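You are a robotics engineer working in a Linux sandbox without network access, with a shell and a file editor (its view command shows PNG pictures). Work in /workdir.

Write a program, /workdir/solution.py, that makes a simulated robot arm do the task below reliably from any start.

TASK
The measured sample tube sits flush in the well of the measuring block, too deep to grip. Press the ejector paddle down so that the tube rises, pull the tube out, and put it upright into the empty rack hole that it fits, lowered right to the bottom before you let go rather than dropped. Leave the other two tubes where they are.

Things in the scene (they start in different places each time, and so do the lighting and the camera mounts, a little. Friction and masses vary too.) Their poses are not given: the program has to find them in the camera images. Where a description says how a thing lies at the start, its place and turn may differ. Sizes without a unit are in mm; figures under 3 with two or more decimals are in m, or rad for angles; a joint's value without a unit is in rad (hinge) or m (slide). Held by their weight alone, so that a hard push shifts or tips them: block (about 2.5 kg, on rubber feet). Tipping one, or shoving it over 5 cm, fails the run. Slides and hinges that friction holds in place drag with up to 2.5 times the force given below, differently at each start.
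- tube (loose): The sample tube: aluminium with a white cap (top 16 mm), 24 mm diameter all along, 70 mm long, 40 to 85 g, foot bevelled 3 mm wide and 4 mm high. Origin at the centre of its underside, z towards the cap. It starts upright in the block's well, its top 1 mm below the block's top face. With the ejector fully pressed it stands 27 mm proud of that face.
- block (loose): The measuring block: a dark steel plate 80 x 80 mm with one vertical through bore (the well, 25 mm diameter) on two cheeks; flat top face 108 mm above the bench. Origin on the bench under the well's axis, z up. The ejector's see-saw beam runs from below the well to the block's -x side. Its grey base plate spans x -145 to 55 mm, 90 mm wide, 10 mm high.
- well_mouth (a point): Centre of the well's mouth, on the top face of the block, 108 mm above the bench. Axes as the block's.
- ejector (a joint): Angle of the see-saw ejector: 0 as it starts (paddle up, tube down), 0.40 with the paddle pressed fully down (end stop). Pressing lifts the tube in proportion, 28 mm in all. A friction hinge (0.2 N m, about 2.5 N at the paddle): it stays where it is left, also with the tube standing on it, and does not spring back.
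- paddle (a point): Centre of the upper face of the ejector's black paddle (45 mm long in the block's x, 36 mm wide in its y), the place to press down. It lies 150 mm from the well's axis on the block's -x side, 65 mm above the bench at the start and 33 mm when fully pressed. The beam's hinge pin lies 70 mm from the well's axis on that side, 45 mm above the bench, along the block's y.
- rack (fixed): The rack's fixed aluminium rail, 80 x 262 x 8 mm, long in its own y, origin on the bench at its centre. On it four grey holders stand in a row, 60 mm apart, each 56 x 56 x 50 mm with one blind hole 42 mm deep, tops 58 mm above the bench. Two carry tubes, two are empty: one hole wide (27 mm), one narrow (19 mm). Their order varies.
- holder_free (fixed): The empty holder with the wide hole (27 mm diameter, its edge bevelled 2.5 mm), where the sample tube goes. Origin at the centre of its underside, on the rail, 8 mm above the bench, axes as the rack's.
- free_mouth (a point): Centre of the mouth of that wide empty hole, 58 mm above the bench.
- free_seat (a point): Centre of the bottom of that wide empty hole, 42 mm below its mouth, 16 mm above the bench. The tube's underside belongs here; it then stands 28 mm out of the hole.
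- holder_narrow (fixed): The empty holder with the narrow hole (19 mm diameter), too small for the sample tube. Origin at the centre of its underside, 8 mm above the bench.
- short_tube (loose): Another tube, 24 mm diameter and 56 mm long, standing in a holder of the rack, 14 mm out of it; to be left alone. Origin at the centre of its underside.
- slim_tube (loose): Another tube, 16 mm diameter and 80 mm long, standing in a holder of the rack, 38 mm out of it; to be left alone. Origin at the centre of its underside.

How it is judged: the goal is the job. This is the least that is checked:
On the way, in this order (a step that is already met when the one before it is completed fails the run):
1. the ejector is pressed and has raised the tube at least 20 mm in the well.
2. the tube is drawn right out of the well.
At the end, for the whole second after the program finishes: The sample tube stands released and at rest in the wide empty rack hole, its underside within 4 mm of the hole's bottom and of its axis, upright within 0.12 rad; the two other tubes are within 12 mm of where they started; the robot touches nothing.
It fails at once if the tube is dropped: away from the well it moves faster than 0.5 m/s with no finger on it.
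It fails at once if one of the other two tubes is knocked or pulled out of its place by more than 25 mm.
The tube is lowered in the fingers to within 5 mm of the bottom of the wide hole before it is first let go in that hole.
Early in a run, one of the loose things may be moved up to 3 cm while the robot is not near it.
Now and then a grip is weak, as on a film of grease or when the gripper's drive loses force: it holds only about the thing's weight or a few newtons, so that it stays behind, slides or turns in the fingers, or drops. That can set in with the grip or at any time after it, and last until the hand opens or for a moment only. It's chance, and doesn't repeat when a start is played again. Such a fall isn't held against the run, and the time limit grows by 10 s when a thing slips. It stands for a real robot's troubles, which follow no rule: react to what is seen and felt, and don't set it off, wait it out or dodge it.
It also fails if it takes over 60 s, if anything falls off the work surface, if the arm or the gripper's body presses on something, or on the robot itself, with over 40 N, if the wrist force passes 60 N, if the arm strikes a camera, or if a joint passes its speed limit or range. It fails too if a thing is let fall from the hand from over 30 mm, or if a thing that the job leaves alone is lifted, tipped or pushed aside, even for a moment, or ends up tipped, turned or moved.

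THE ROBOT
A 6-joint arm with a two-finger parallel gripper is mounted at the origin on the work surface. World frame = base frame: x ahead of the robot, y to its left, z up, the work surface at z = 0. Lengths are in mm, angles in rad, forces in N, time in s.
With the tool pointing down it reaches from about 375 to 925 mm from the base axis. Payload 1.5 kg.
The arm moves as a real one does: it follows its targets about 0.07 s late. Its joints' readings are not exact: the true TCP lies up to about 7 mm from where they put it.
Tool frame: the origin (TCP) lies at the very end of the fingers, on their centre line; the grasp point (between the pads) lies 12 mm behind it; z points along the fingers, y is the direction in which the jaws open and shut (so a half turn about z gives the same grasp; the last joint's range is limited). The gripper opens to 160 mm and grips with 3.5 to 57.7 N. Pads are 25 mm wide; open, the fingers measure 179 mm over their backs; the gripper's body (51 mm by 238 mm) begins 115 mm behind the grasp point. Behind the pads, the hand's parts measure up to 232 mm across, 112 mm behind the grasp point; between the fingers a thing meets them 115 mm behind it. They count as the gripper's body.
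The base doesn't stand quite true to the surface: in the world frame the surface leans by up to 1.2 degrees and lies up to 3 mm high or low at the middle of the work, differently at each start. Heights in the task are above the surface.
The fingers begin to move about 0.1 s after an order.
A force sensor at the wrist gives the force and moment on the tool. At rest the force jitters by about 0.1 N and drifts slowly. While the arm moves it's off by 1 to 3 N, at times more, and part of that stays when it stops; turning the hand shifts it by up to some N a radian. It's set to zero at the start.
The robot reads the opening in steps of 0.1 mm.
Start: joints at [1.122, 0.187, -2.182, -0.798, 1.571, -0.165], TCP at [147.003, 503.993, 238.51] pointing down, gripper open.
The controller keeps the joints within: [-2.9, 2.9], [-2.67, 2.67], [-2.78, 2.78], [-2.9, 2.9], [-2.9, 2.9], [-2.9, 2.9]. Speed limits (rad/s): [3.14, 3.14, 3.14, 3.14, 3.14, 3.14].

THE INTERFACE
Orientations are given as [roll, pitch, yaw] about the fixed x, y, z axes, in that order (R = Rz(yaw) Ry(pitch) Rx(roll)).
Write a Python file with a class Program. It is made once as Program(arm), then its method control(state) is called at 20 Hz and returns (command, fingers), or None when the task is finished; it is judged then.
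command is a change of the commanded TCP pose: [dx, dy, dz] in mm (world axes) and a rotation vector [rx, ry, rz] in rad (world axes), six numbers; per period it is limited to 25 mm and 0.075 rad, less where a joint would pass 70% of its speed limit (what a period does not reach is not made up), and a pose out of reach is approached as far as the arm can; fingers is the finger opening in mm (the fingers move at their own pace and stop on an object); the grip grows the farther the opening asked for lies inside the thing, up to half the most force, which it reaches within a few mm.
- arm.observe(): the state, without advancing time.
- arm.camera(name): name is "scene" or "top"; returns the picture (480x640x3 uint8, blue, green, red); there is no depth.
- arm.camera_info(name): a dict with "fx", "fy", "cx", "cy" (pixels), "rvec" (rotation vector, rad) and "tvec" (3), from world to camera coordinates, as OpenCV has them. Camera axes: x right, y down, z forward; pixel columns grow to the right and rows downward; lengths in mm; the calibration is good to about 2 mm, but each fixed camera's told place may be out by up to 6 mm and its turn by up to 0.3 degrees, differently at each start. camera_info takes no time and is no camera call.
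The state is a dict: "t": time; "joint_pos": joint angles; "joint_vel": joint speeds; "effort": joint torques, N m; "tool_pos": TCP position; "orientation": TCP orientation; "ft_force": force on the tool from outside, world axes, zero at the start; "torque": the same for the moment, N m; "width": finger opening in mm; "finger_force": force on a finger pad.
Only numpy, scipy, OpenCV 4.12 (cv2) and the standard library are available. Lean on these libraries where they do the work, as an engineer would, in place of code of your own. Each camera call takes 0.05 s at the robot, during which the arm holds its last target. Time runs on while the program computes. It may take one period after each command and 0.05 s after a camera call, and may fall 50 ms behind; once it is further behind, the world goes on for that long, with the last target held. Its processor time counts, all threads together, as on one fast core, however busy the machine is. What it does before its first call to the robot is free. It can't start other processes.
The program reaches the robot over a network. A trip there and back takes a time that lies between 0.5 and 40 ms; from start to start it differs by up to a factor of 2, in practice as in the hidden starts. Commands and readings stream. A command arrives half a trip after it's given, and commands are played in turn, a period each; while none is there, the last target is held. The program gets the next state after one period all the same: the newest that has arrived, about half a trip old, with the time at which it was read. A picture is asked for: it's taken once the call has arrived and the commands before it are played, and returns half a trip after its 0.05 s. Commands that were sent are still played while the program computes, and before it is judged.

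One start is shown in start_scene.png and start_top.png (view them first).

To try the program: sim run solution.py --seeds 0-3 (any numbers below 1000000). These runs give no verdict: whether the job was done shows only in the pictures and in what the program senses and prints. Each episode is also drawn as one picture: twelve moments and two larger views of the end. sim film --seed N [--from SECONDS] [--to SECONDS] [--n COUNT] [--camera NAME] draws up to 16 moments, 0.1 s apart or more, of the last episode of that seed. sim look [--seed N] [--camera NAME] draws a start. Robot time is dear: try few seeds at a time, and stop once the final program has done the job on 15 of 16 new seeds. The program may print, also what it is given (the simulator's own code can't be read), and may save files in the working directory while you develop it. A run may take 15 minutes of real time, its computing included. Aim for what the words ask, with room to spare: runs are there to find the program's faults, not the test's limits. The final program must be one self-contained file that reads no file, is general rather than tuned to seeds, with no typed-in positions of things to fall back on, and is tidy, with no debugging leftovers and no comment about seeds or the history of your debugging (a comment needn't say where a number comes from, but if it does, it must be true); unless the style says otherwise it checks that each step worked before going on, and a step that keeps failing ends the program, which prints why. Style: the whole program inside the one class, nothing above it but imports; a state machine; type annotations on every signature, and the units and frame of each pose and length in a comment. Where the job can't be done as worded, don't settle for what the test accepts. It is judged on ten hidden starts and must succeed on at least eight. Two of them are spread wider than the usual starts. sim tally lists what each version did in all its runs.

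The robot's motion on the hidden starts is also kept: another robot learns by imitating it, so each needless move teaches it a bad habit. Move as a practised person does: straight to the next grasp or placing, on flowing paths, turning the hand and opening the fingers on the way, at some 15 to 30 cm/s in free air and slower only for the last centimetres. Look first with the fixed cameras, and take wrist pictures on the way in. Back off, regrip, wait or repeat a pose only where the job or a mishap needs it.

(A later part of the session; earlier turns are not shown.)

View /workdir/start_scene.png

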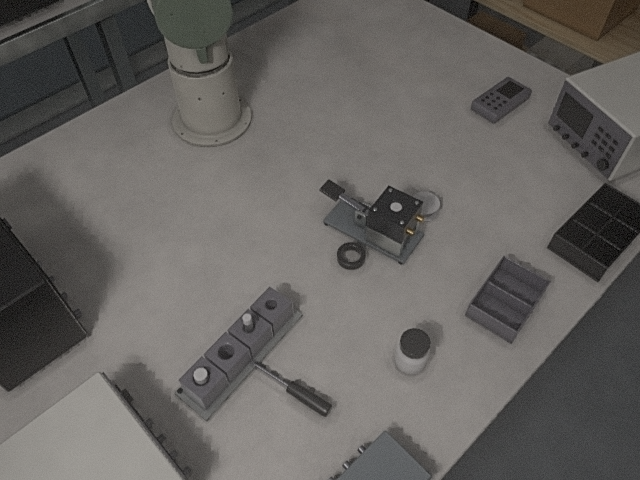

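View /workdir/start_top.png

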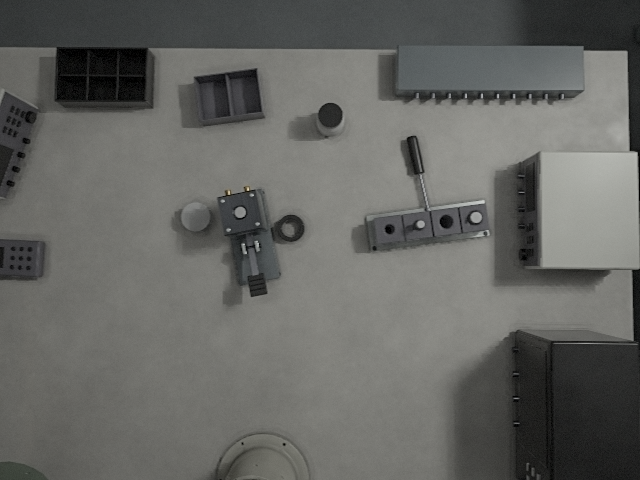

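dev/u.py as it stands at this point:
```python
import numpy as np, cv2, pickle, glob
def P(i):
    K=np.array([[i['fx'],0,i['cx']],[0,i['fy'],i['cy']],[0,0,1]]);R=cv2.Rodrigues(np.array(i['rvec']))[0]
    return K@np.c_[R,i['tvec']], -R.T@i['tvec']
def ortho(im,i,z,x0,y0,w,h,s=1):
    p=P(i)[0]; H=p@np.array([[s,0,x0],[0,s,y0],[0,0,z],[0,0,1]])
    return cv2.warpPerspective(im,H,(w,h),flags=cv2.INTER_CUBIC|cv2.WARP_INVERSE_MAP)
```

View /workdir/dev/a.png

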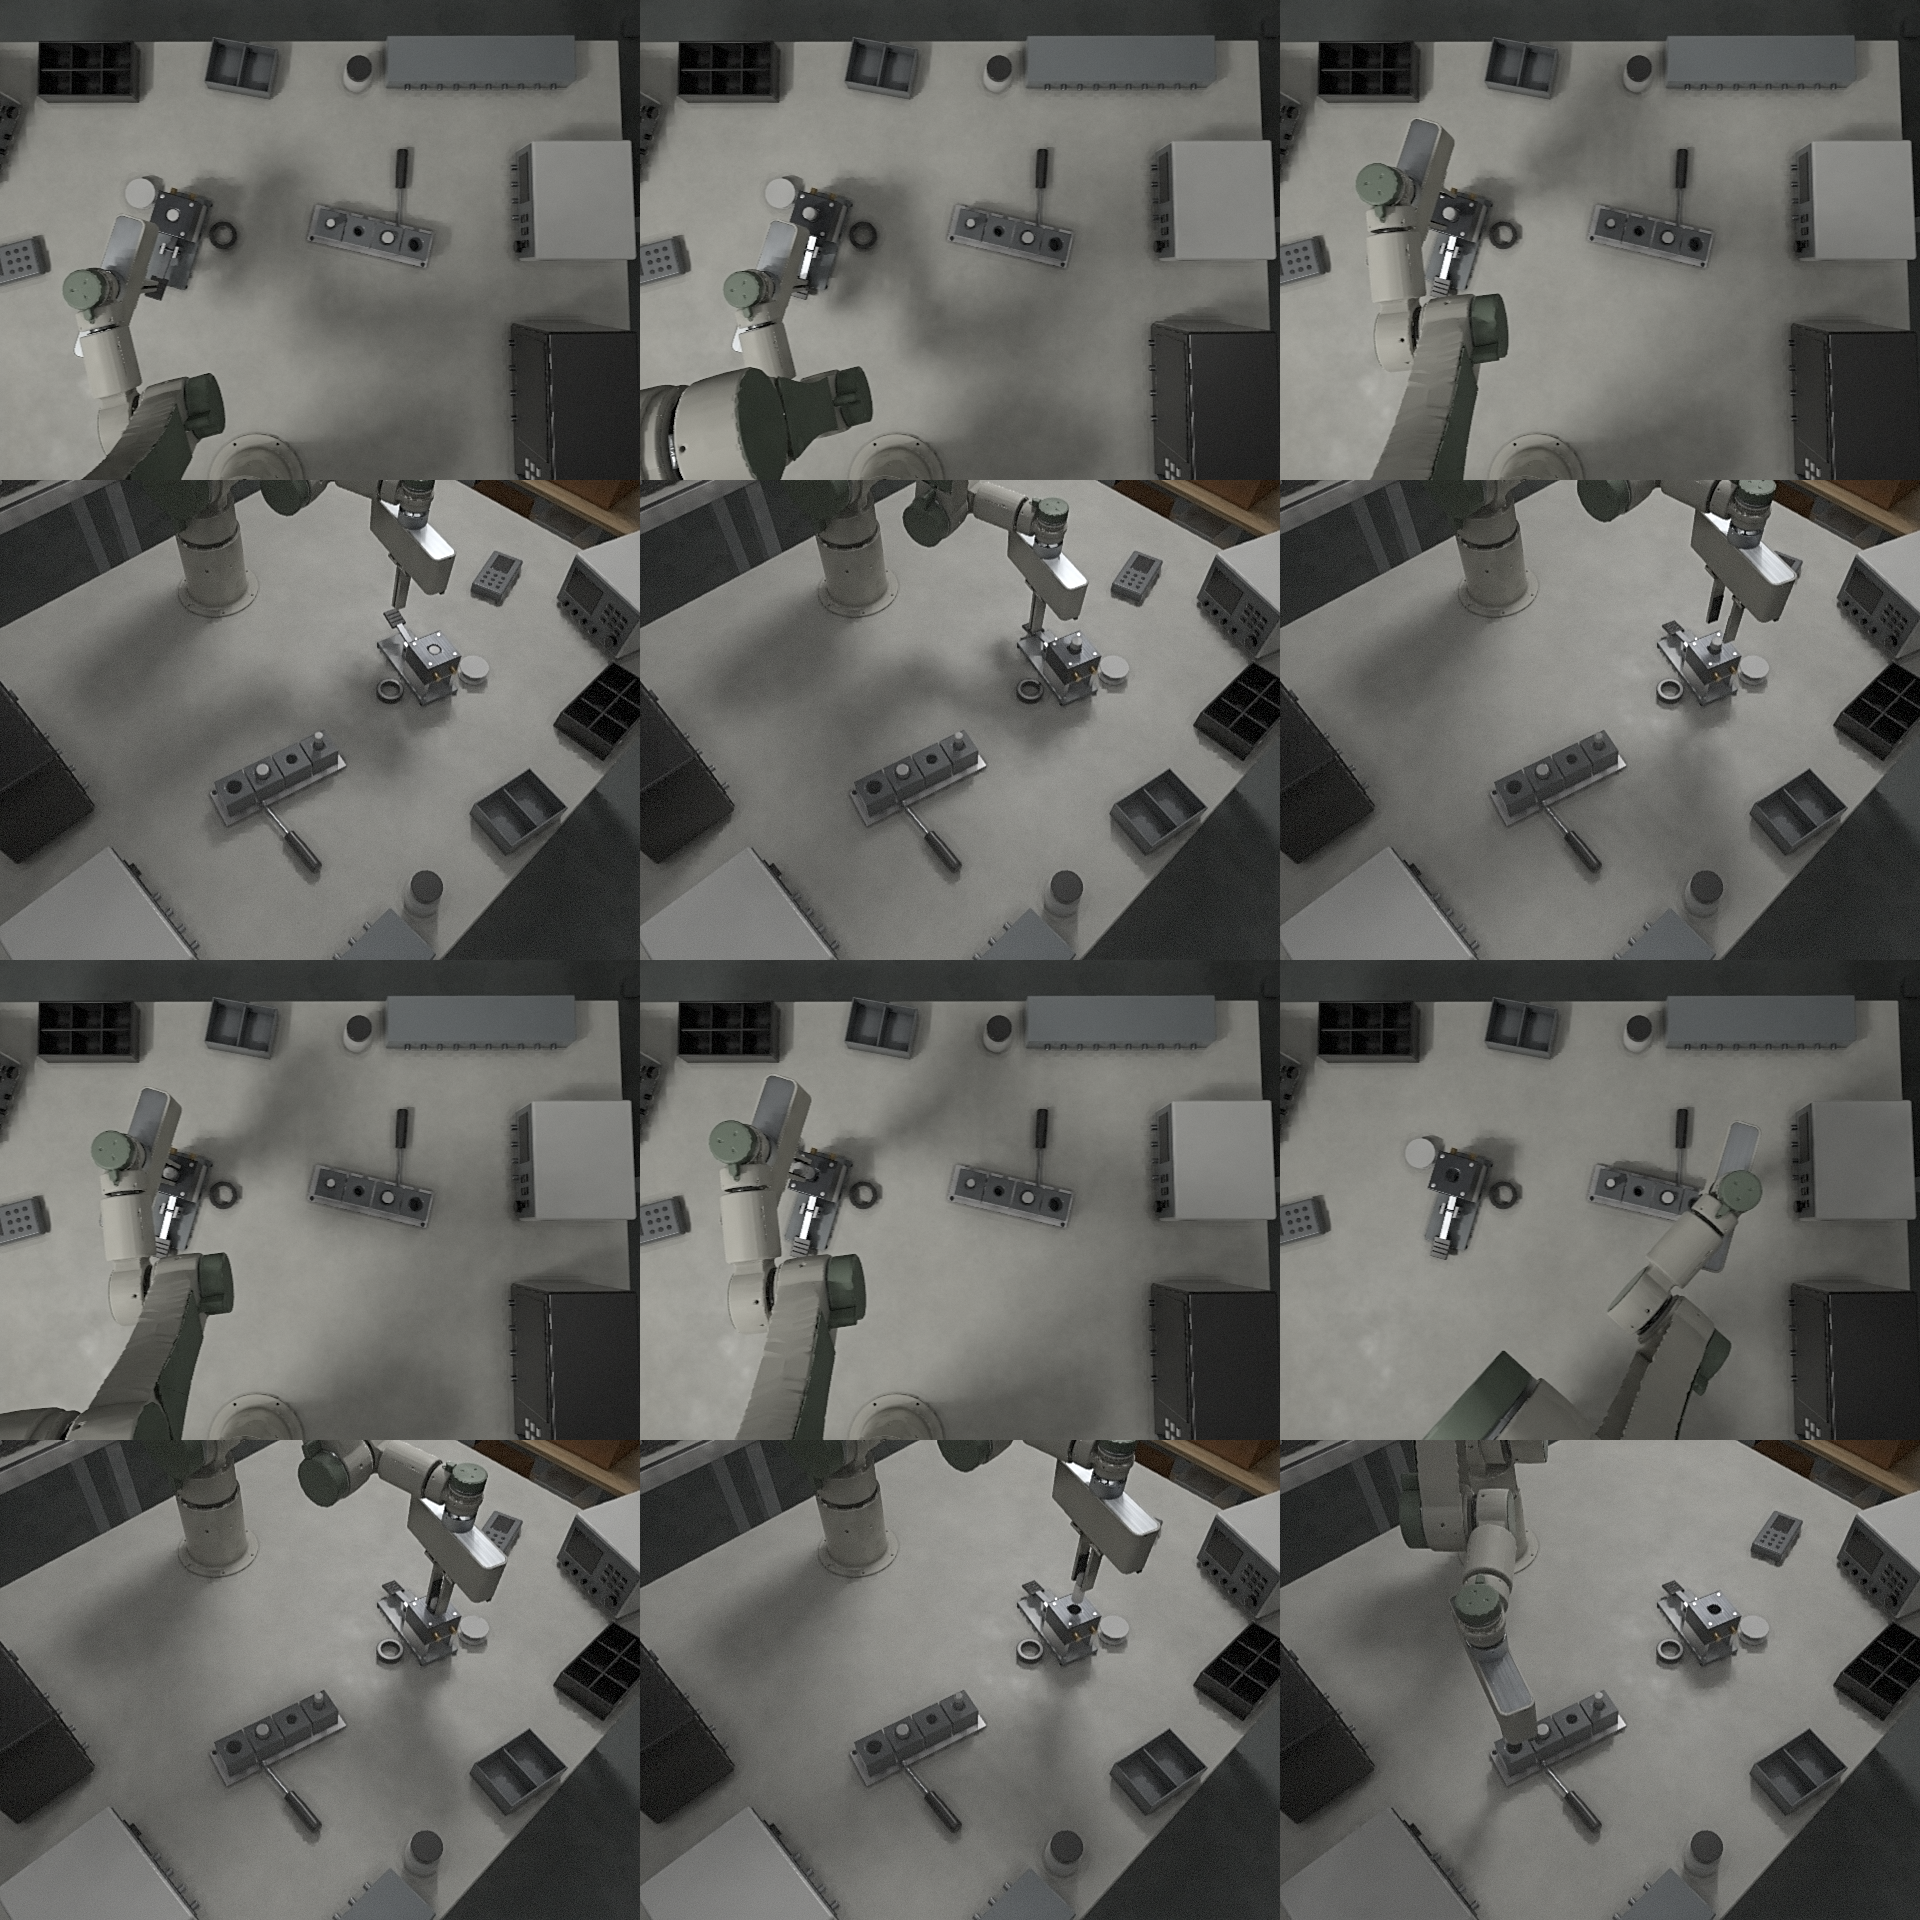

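```bash
cd /workdir/dev; python3 -c "
from u import *
from scipy.spatial.transform import Rotation as Ro
log,pics,I=pickle.load(open('ex.pkl','rb'))
rows=[]
for k,n in((2,'top'),(3,'scene')):
  r=[]
  for p in pics[1:]:
    st=p[1];q=P(I[n])[0]@np.r_[st['tool_pos'],1];q=q[:2]/q[2]
    c=cv2.getRectSubPix(p[k],(81,81),tuple(q));c=cv2.resize(np.clip(c*1.5,0,255).astype('u1'),None,fx=6,fy=6,interpolation=cv2.INTER_CUBIC)
    R=Ro.from_euler('xyz',st['orientation']).as_matrix()
    for sx in(-1,1):
      for sy in(-1,1):
        u=P(I[n])[0]@np.r_[st['tool_pos']+R@[sx*12.5,sy*st['width']/2,0],1];u=(u[:2]/u[2]-q)*6+243
        cv2.circle(c,tuple(int(v) for v in u),2,(0,0,255),-1)
    r.append(c)
  rows+=[np.hstack(r[:4]),np.hstack(r[4:])]
cv2.imwrite('a.png',np.vstack(rows))
"
```

View /workdir/dev/a.png

View /workdir/pics/film_3_0.png

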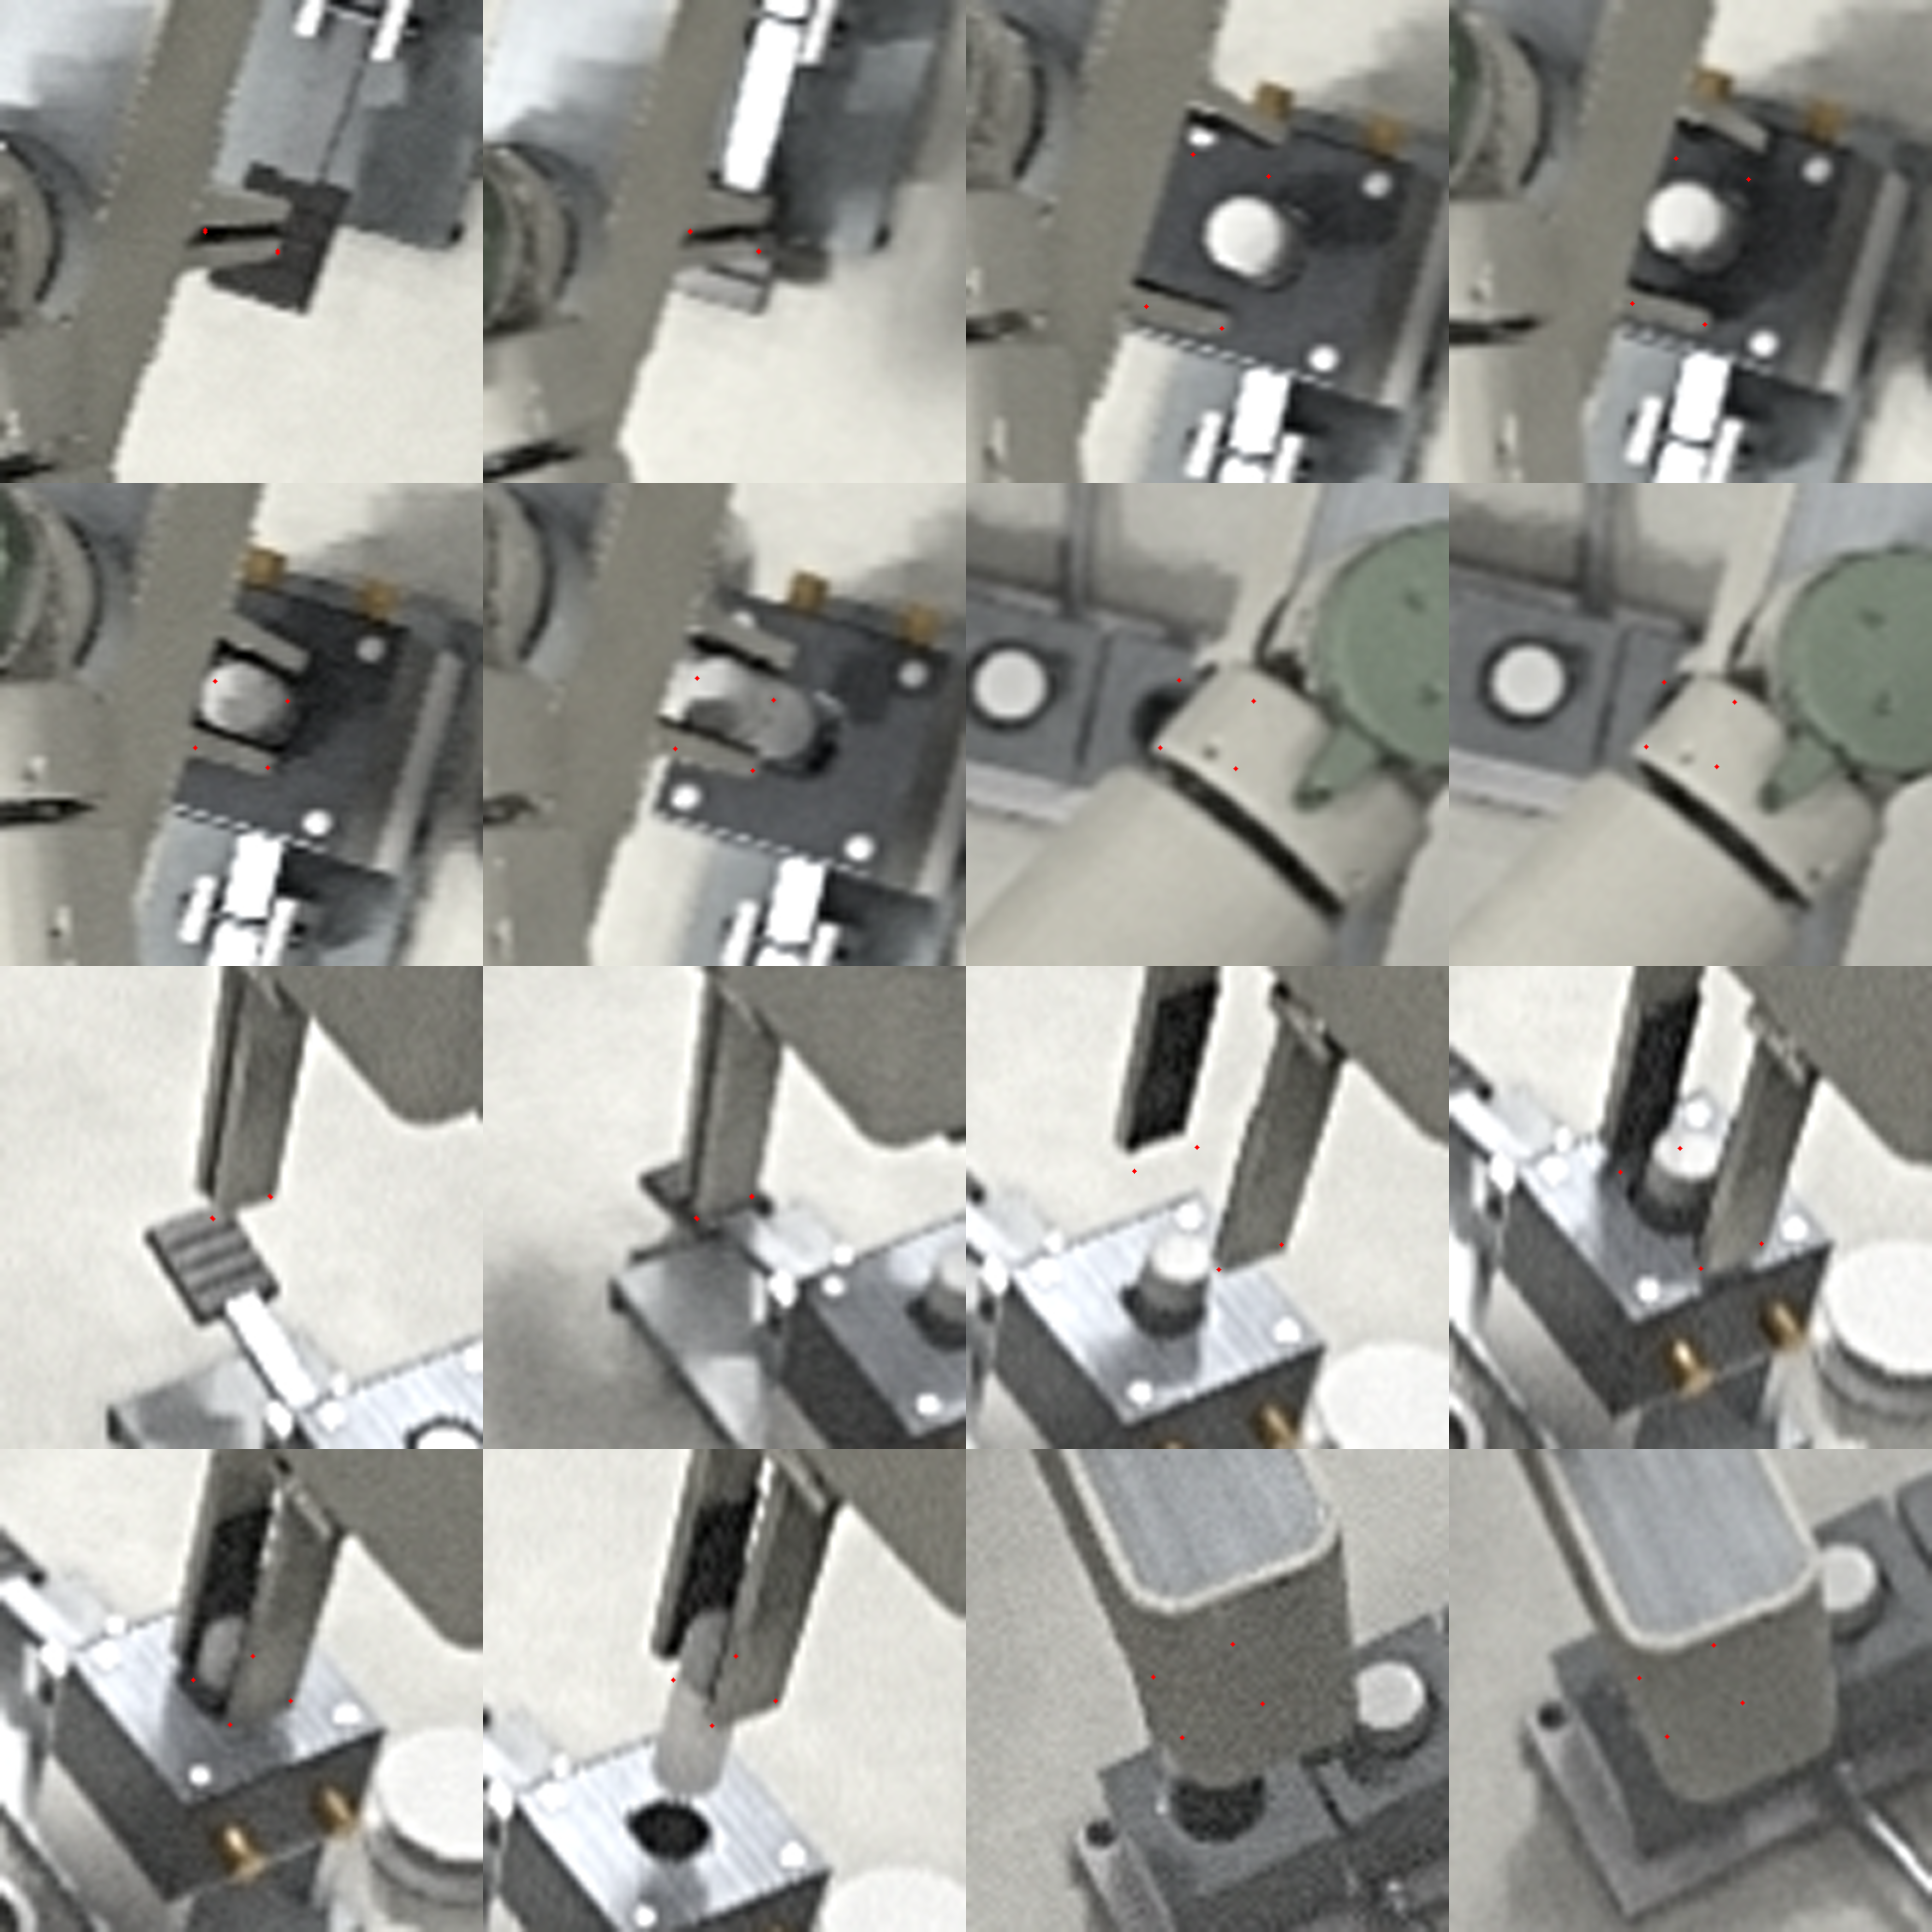

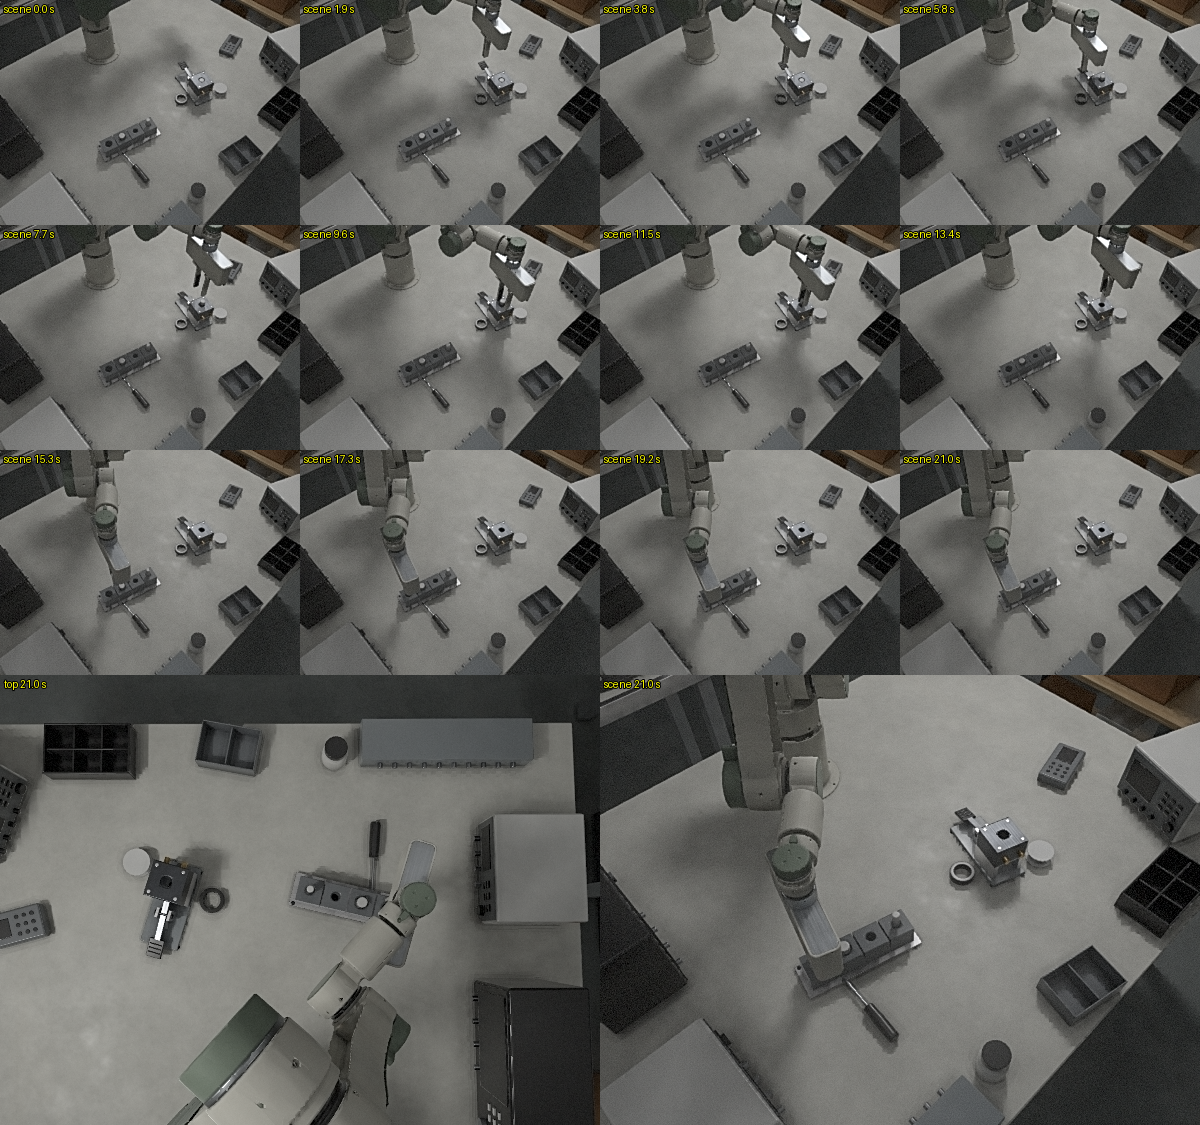

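```bash
cd /workdir; mkdir -p dev/looks; for s in $(seq 10 49); do for c in top scene; do f=$(sim look --seed $s --camera $c | awk '{print $2}'); mv $f dev/looks/${c}_$s.png; done; done; cd dev; python3 -c "
from u import *
im=[cv2.imread(f'looks/top_{i}.png')[90:350,60:560] for i in range(10,50)]
cv2.imwrite('a.png',np.vstack([np.hstack(im[j:j+5]) for j in range(0,40,5)]))
d=pickle.load(open(sorted(glob.glob('g_*'))[0],'rb'));print(d['st'])
a=np.mean(d['top'],0).astype('u1')
cv2.imwrite('b.png',np.hstack([ortho(a,d['top_i'],108,498,98,720,720,1/6),ortho(a,d['top_i'],65,353,142,720,720,1/6)]))
"
```

View /workdir/dev/a.png

View /workdir/dev/b.png

```text
{'t': 0.0, 'joint_pos': array([ 1.12177498,  0.18705334, -2.18956094, -0.79193721,  1.57091728,
       -0.16526645]), 'joint_vel': array([ 0.00126585, -0.00045317, -0.00347028, -0.00034661, -0.00250444,
        0.00016903]), 'effort': array([-1.45530814e-01, -3.48982837e+01,  1.94944486e+01, -4.98135627e+00,
       -2.68568983e-02,  1.94421912e-03]), 'tool_pos': array([144.48511115, 498.8110045 , 233.78273705]), 'orientation': array([-3.13918961,  0.01367171,  1.28705703]), 'ft_force': array([0., 0., 0.]), 'torque': array([-3.43765761e-05, -4.83689408e-04,  2.92588753e-04]), 'finger_force': 0.0, 'width': 160.016}
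```

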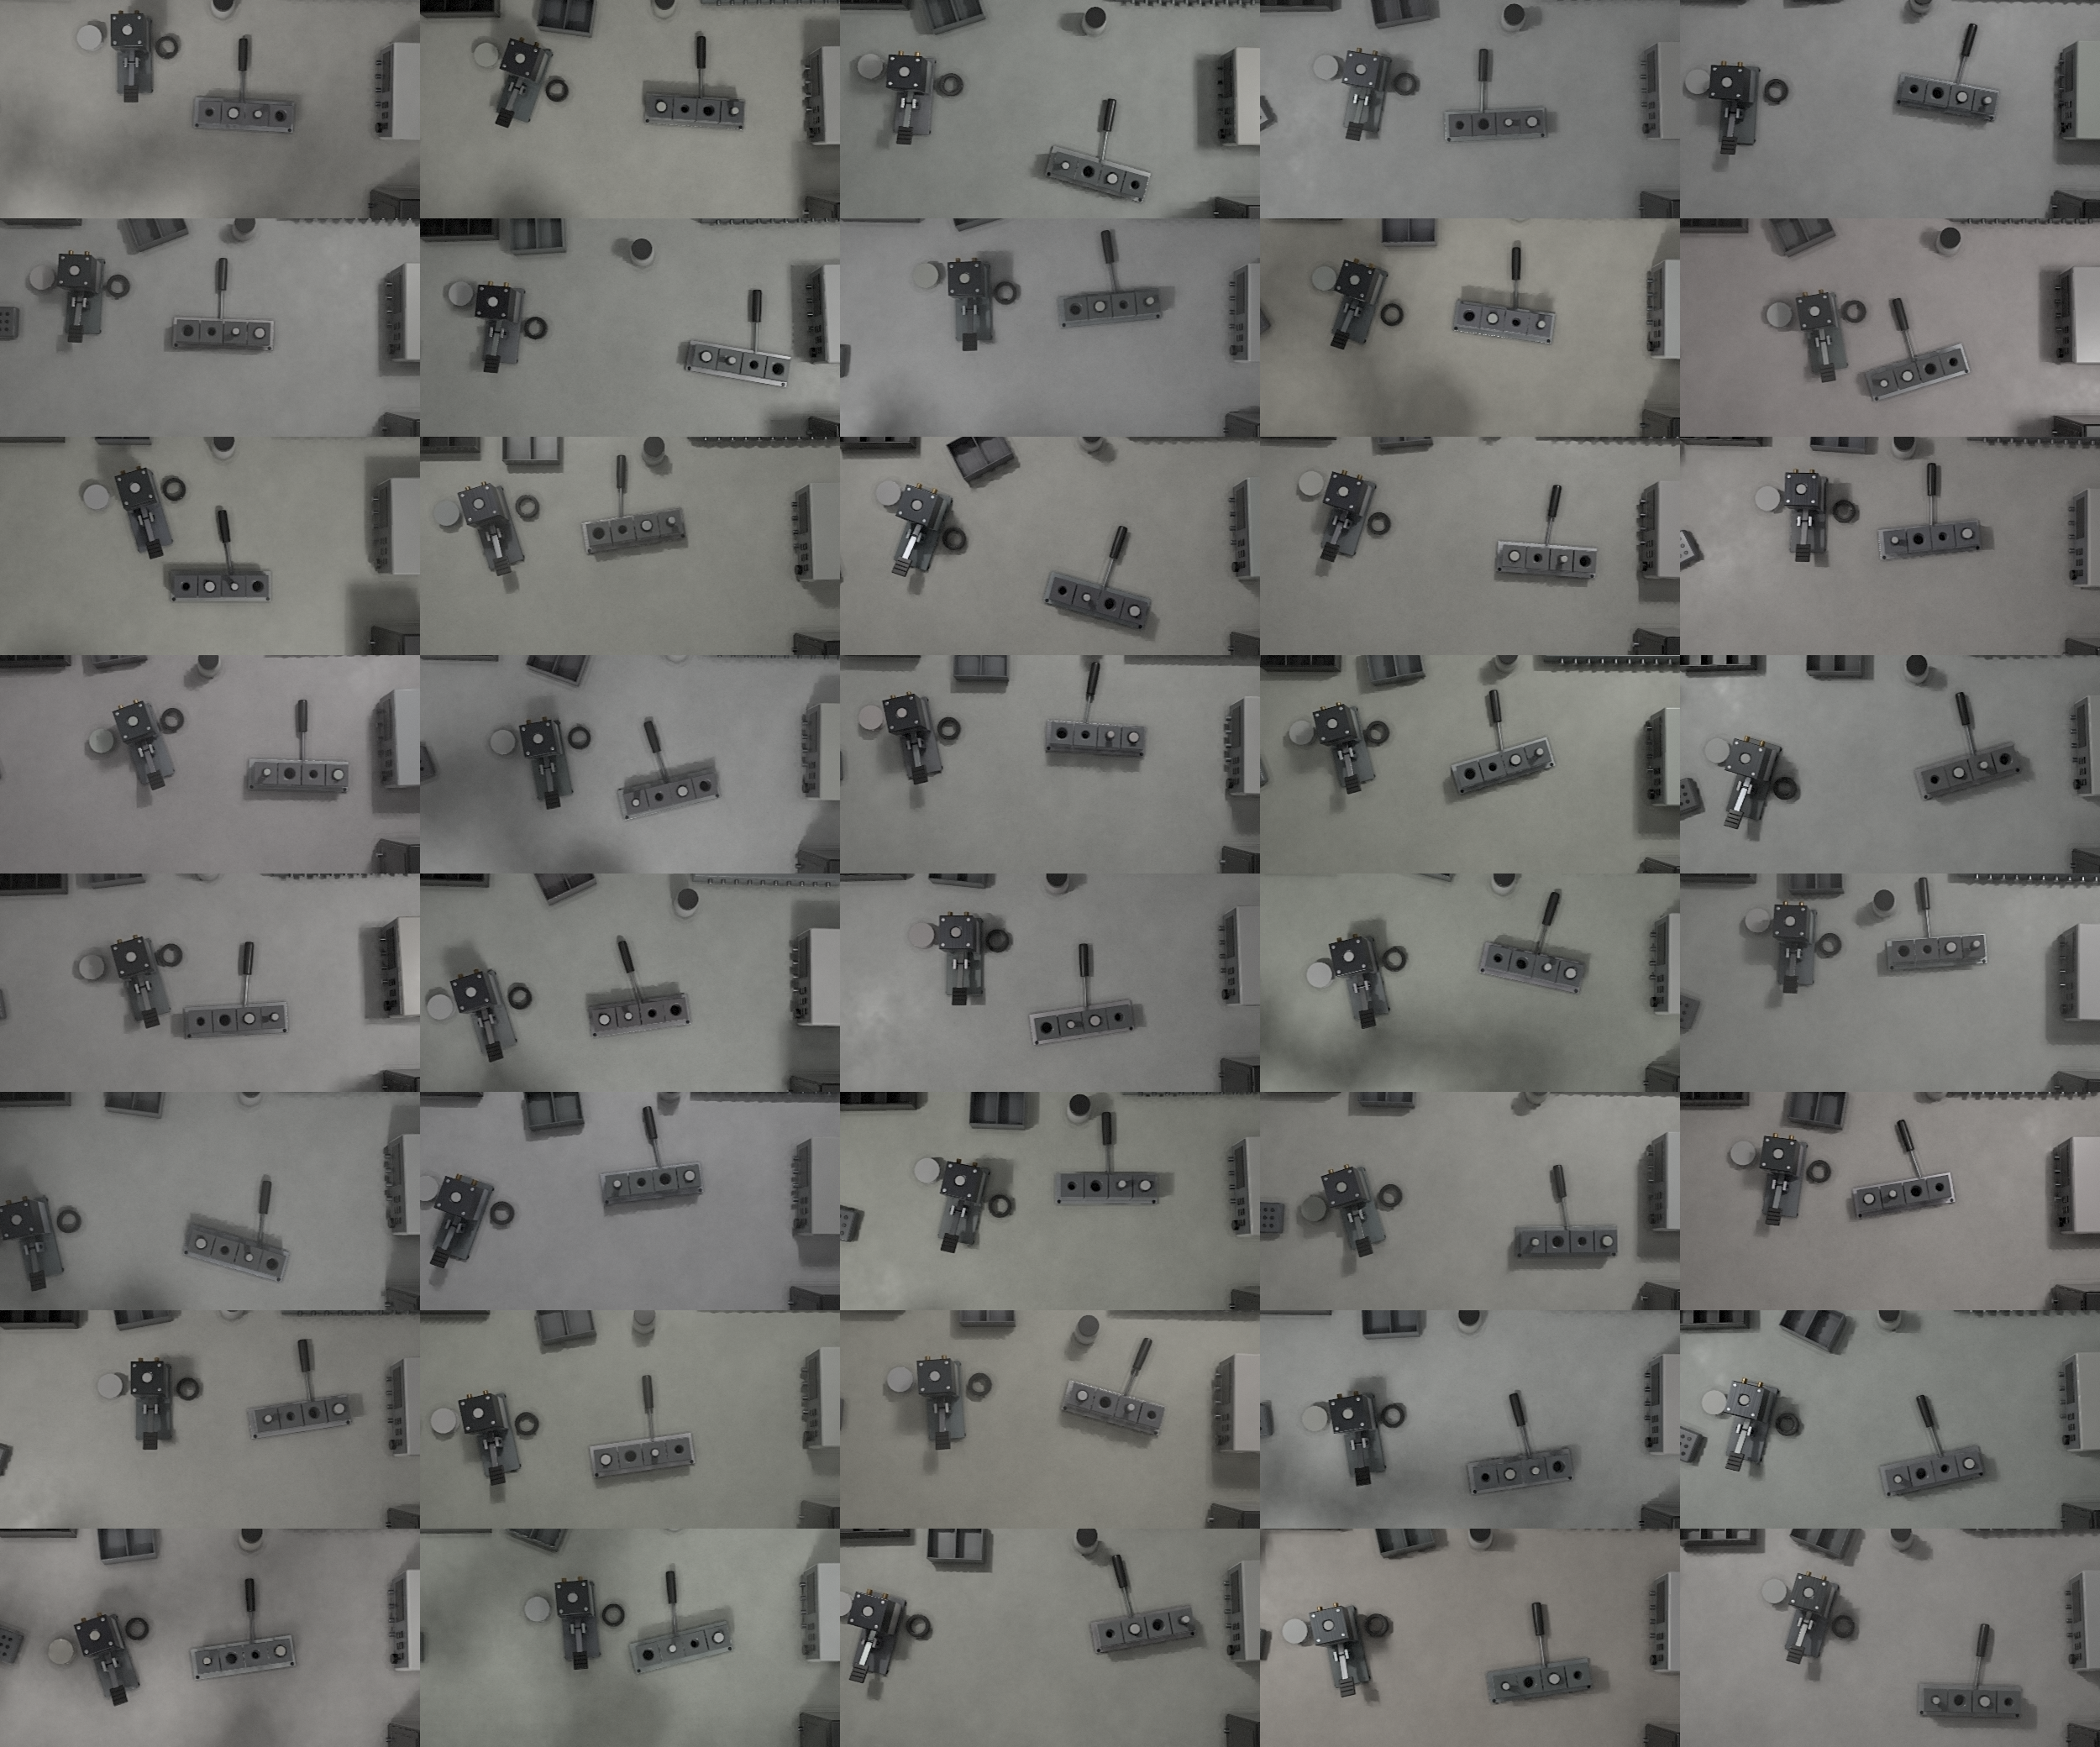

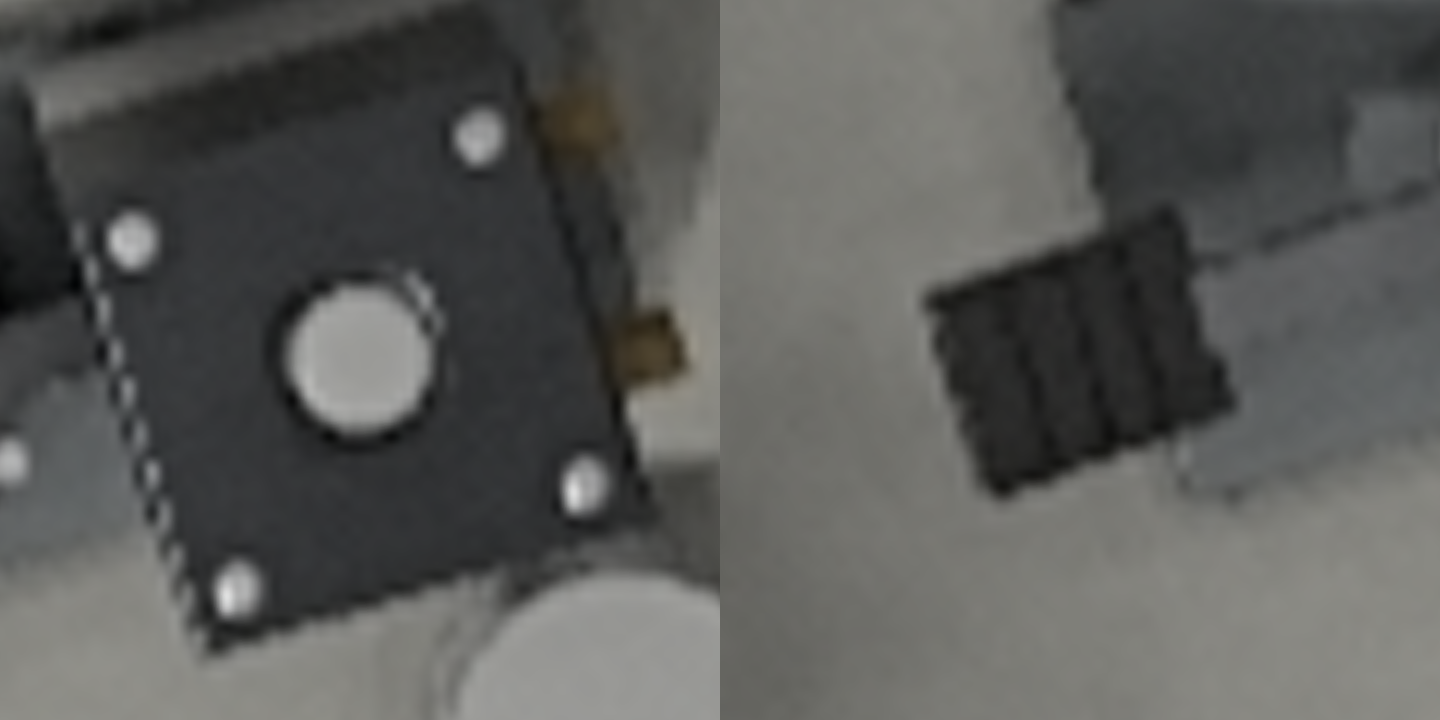

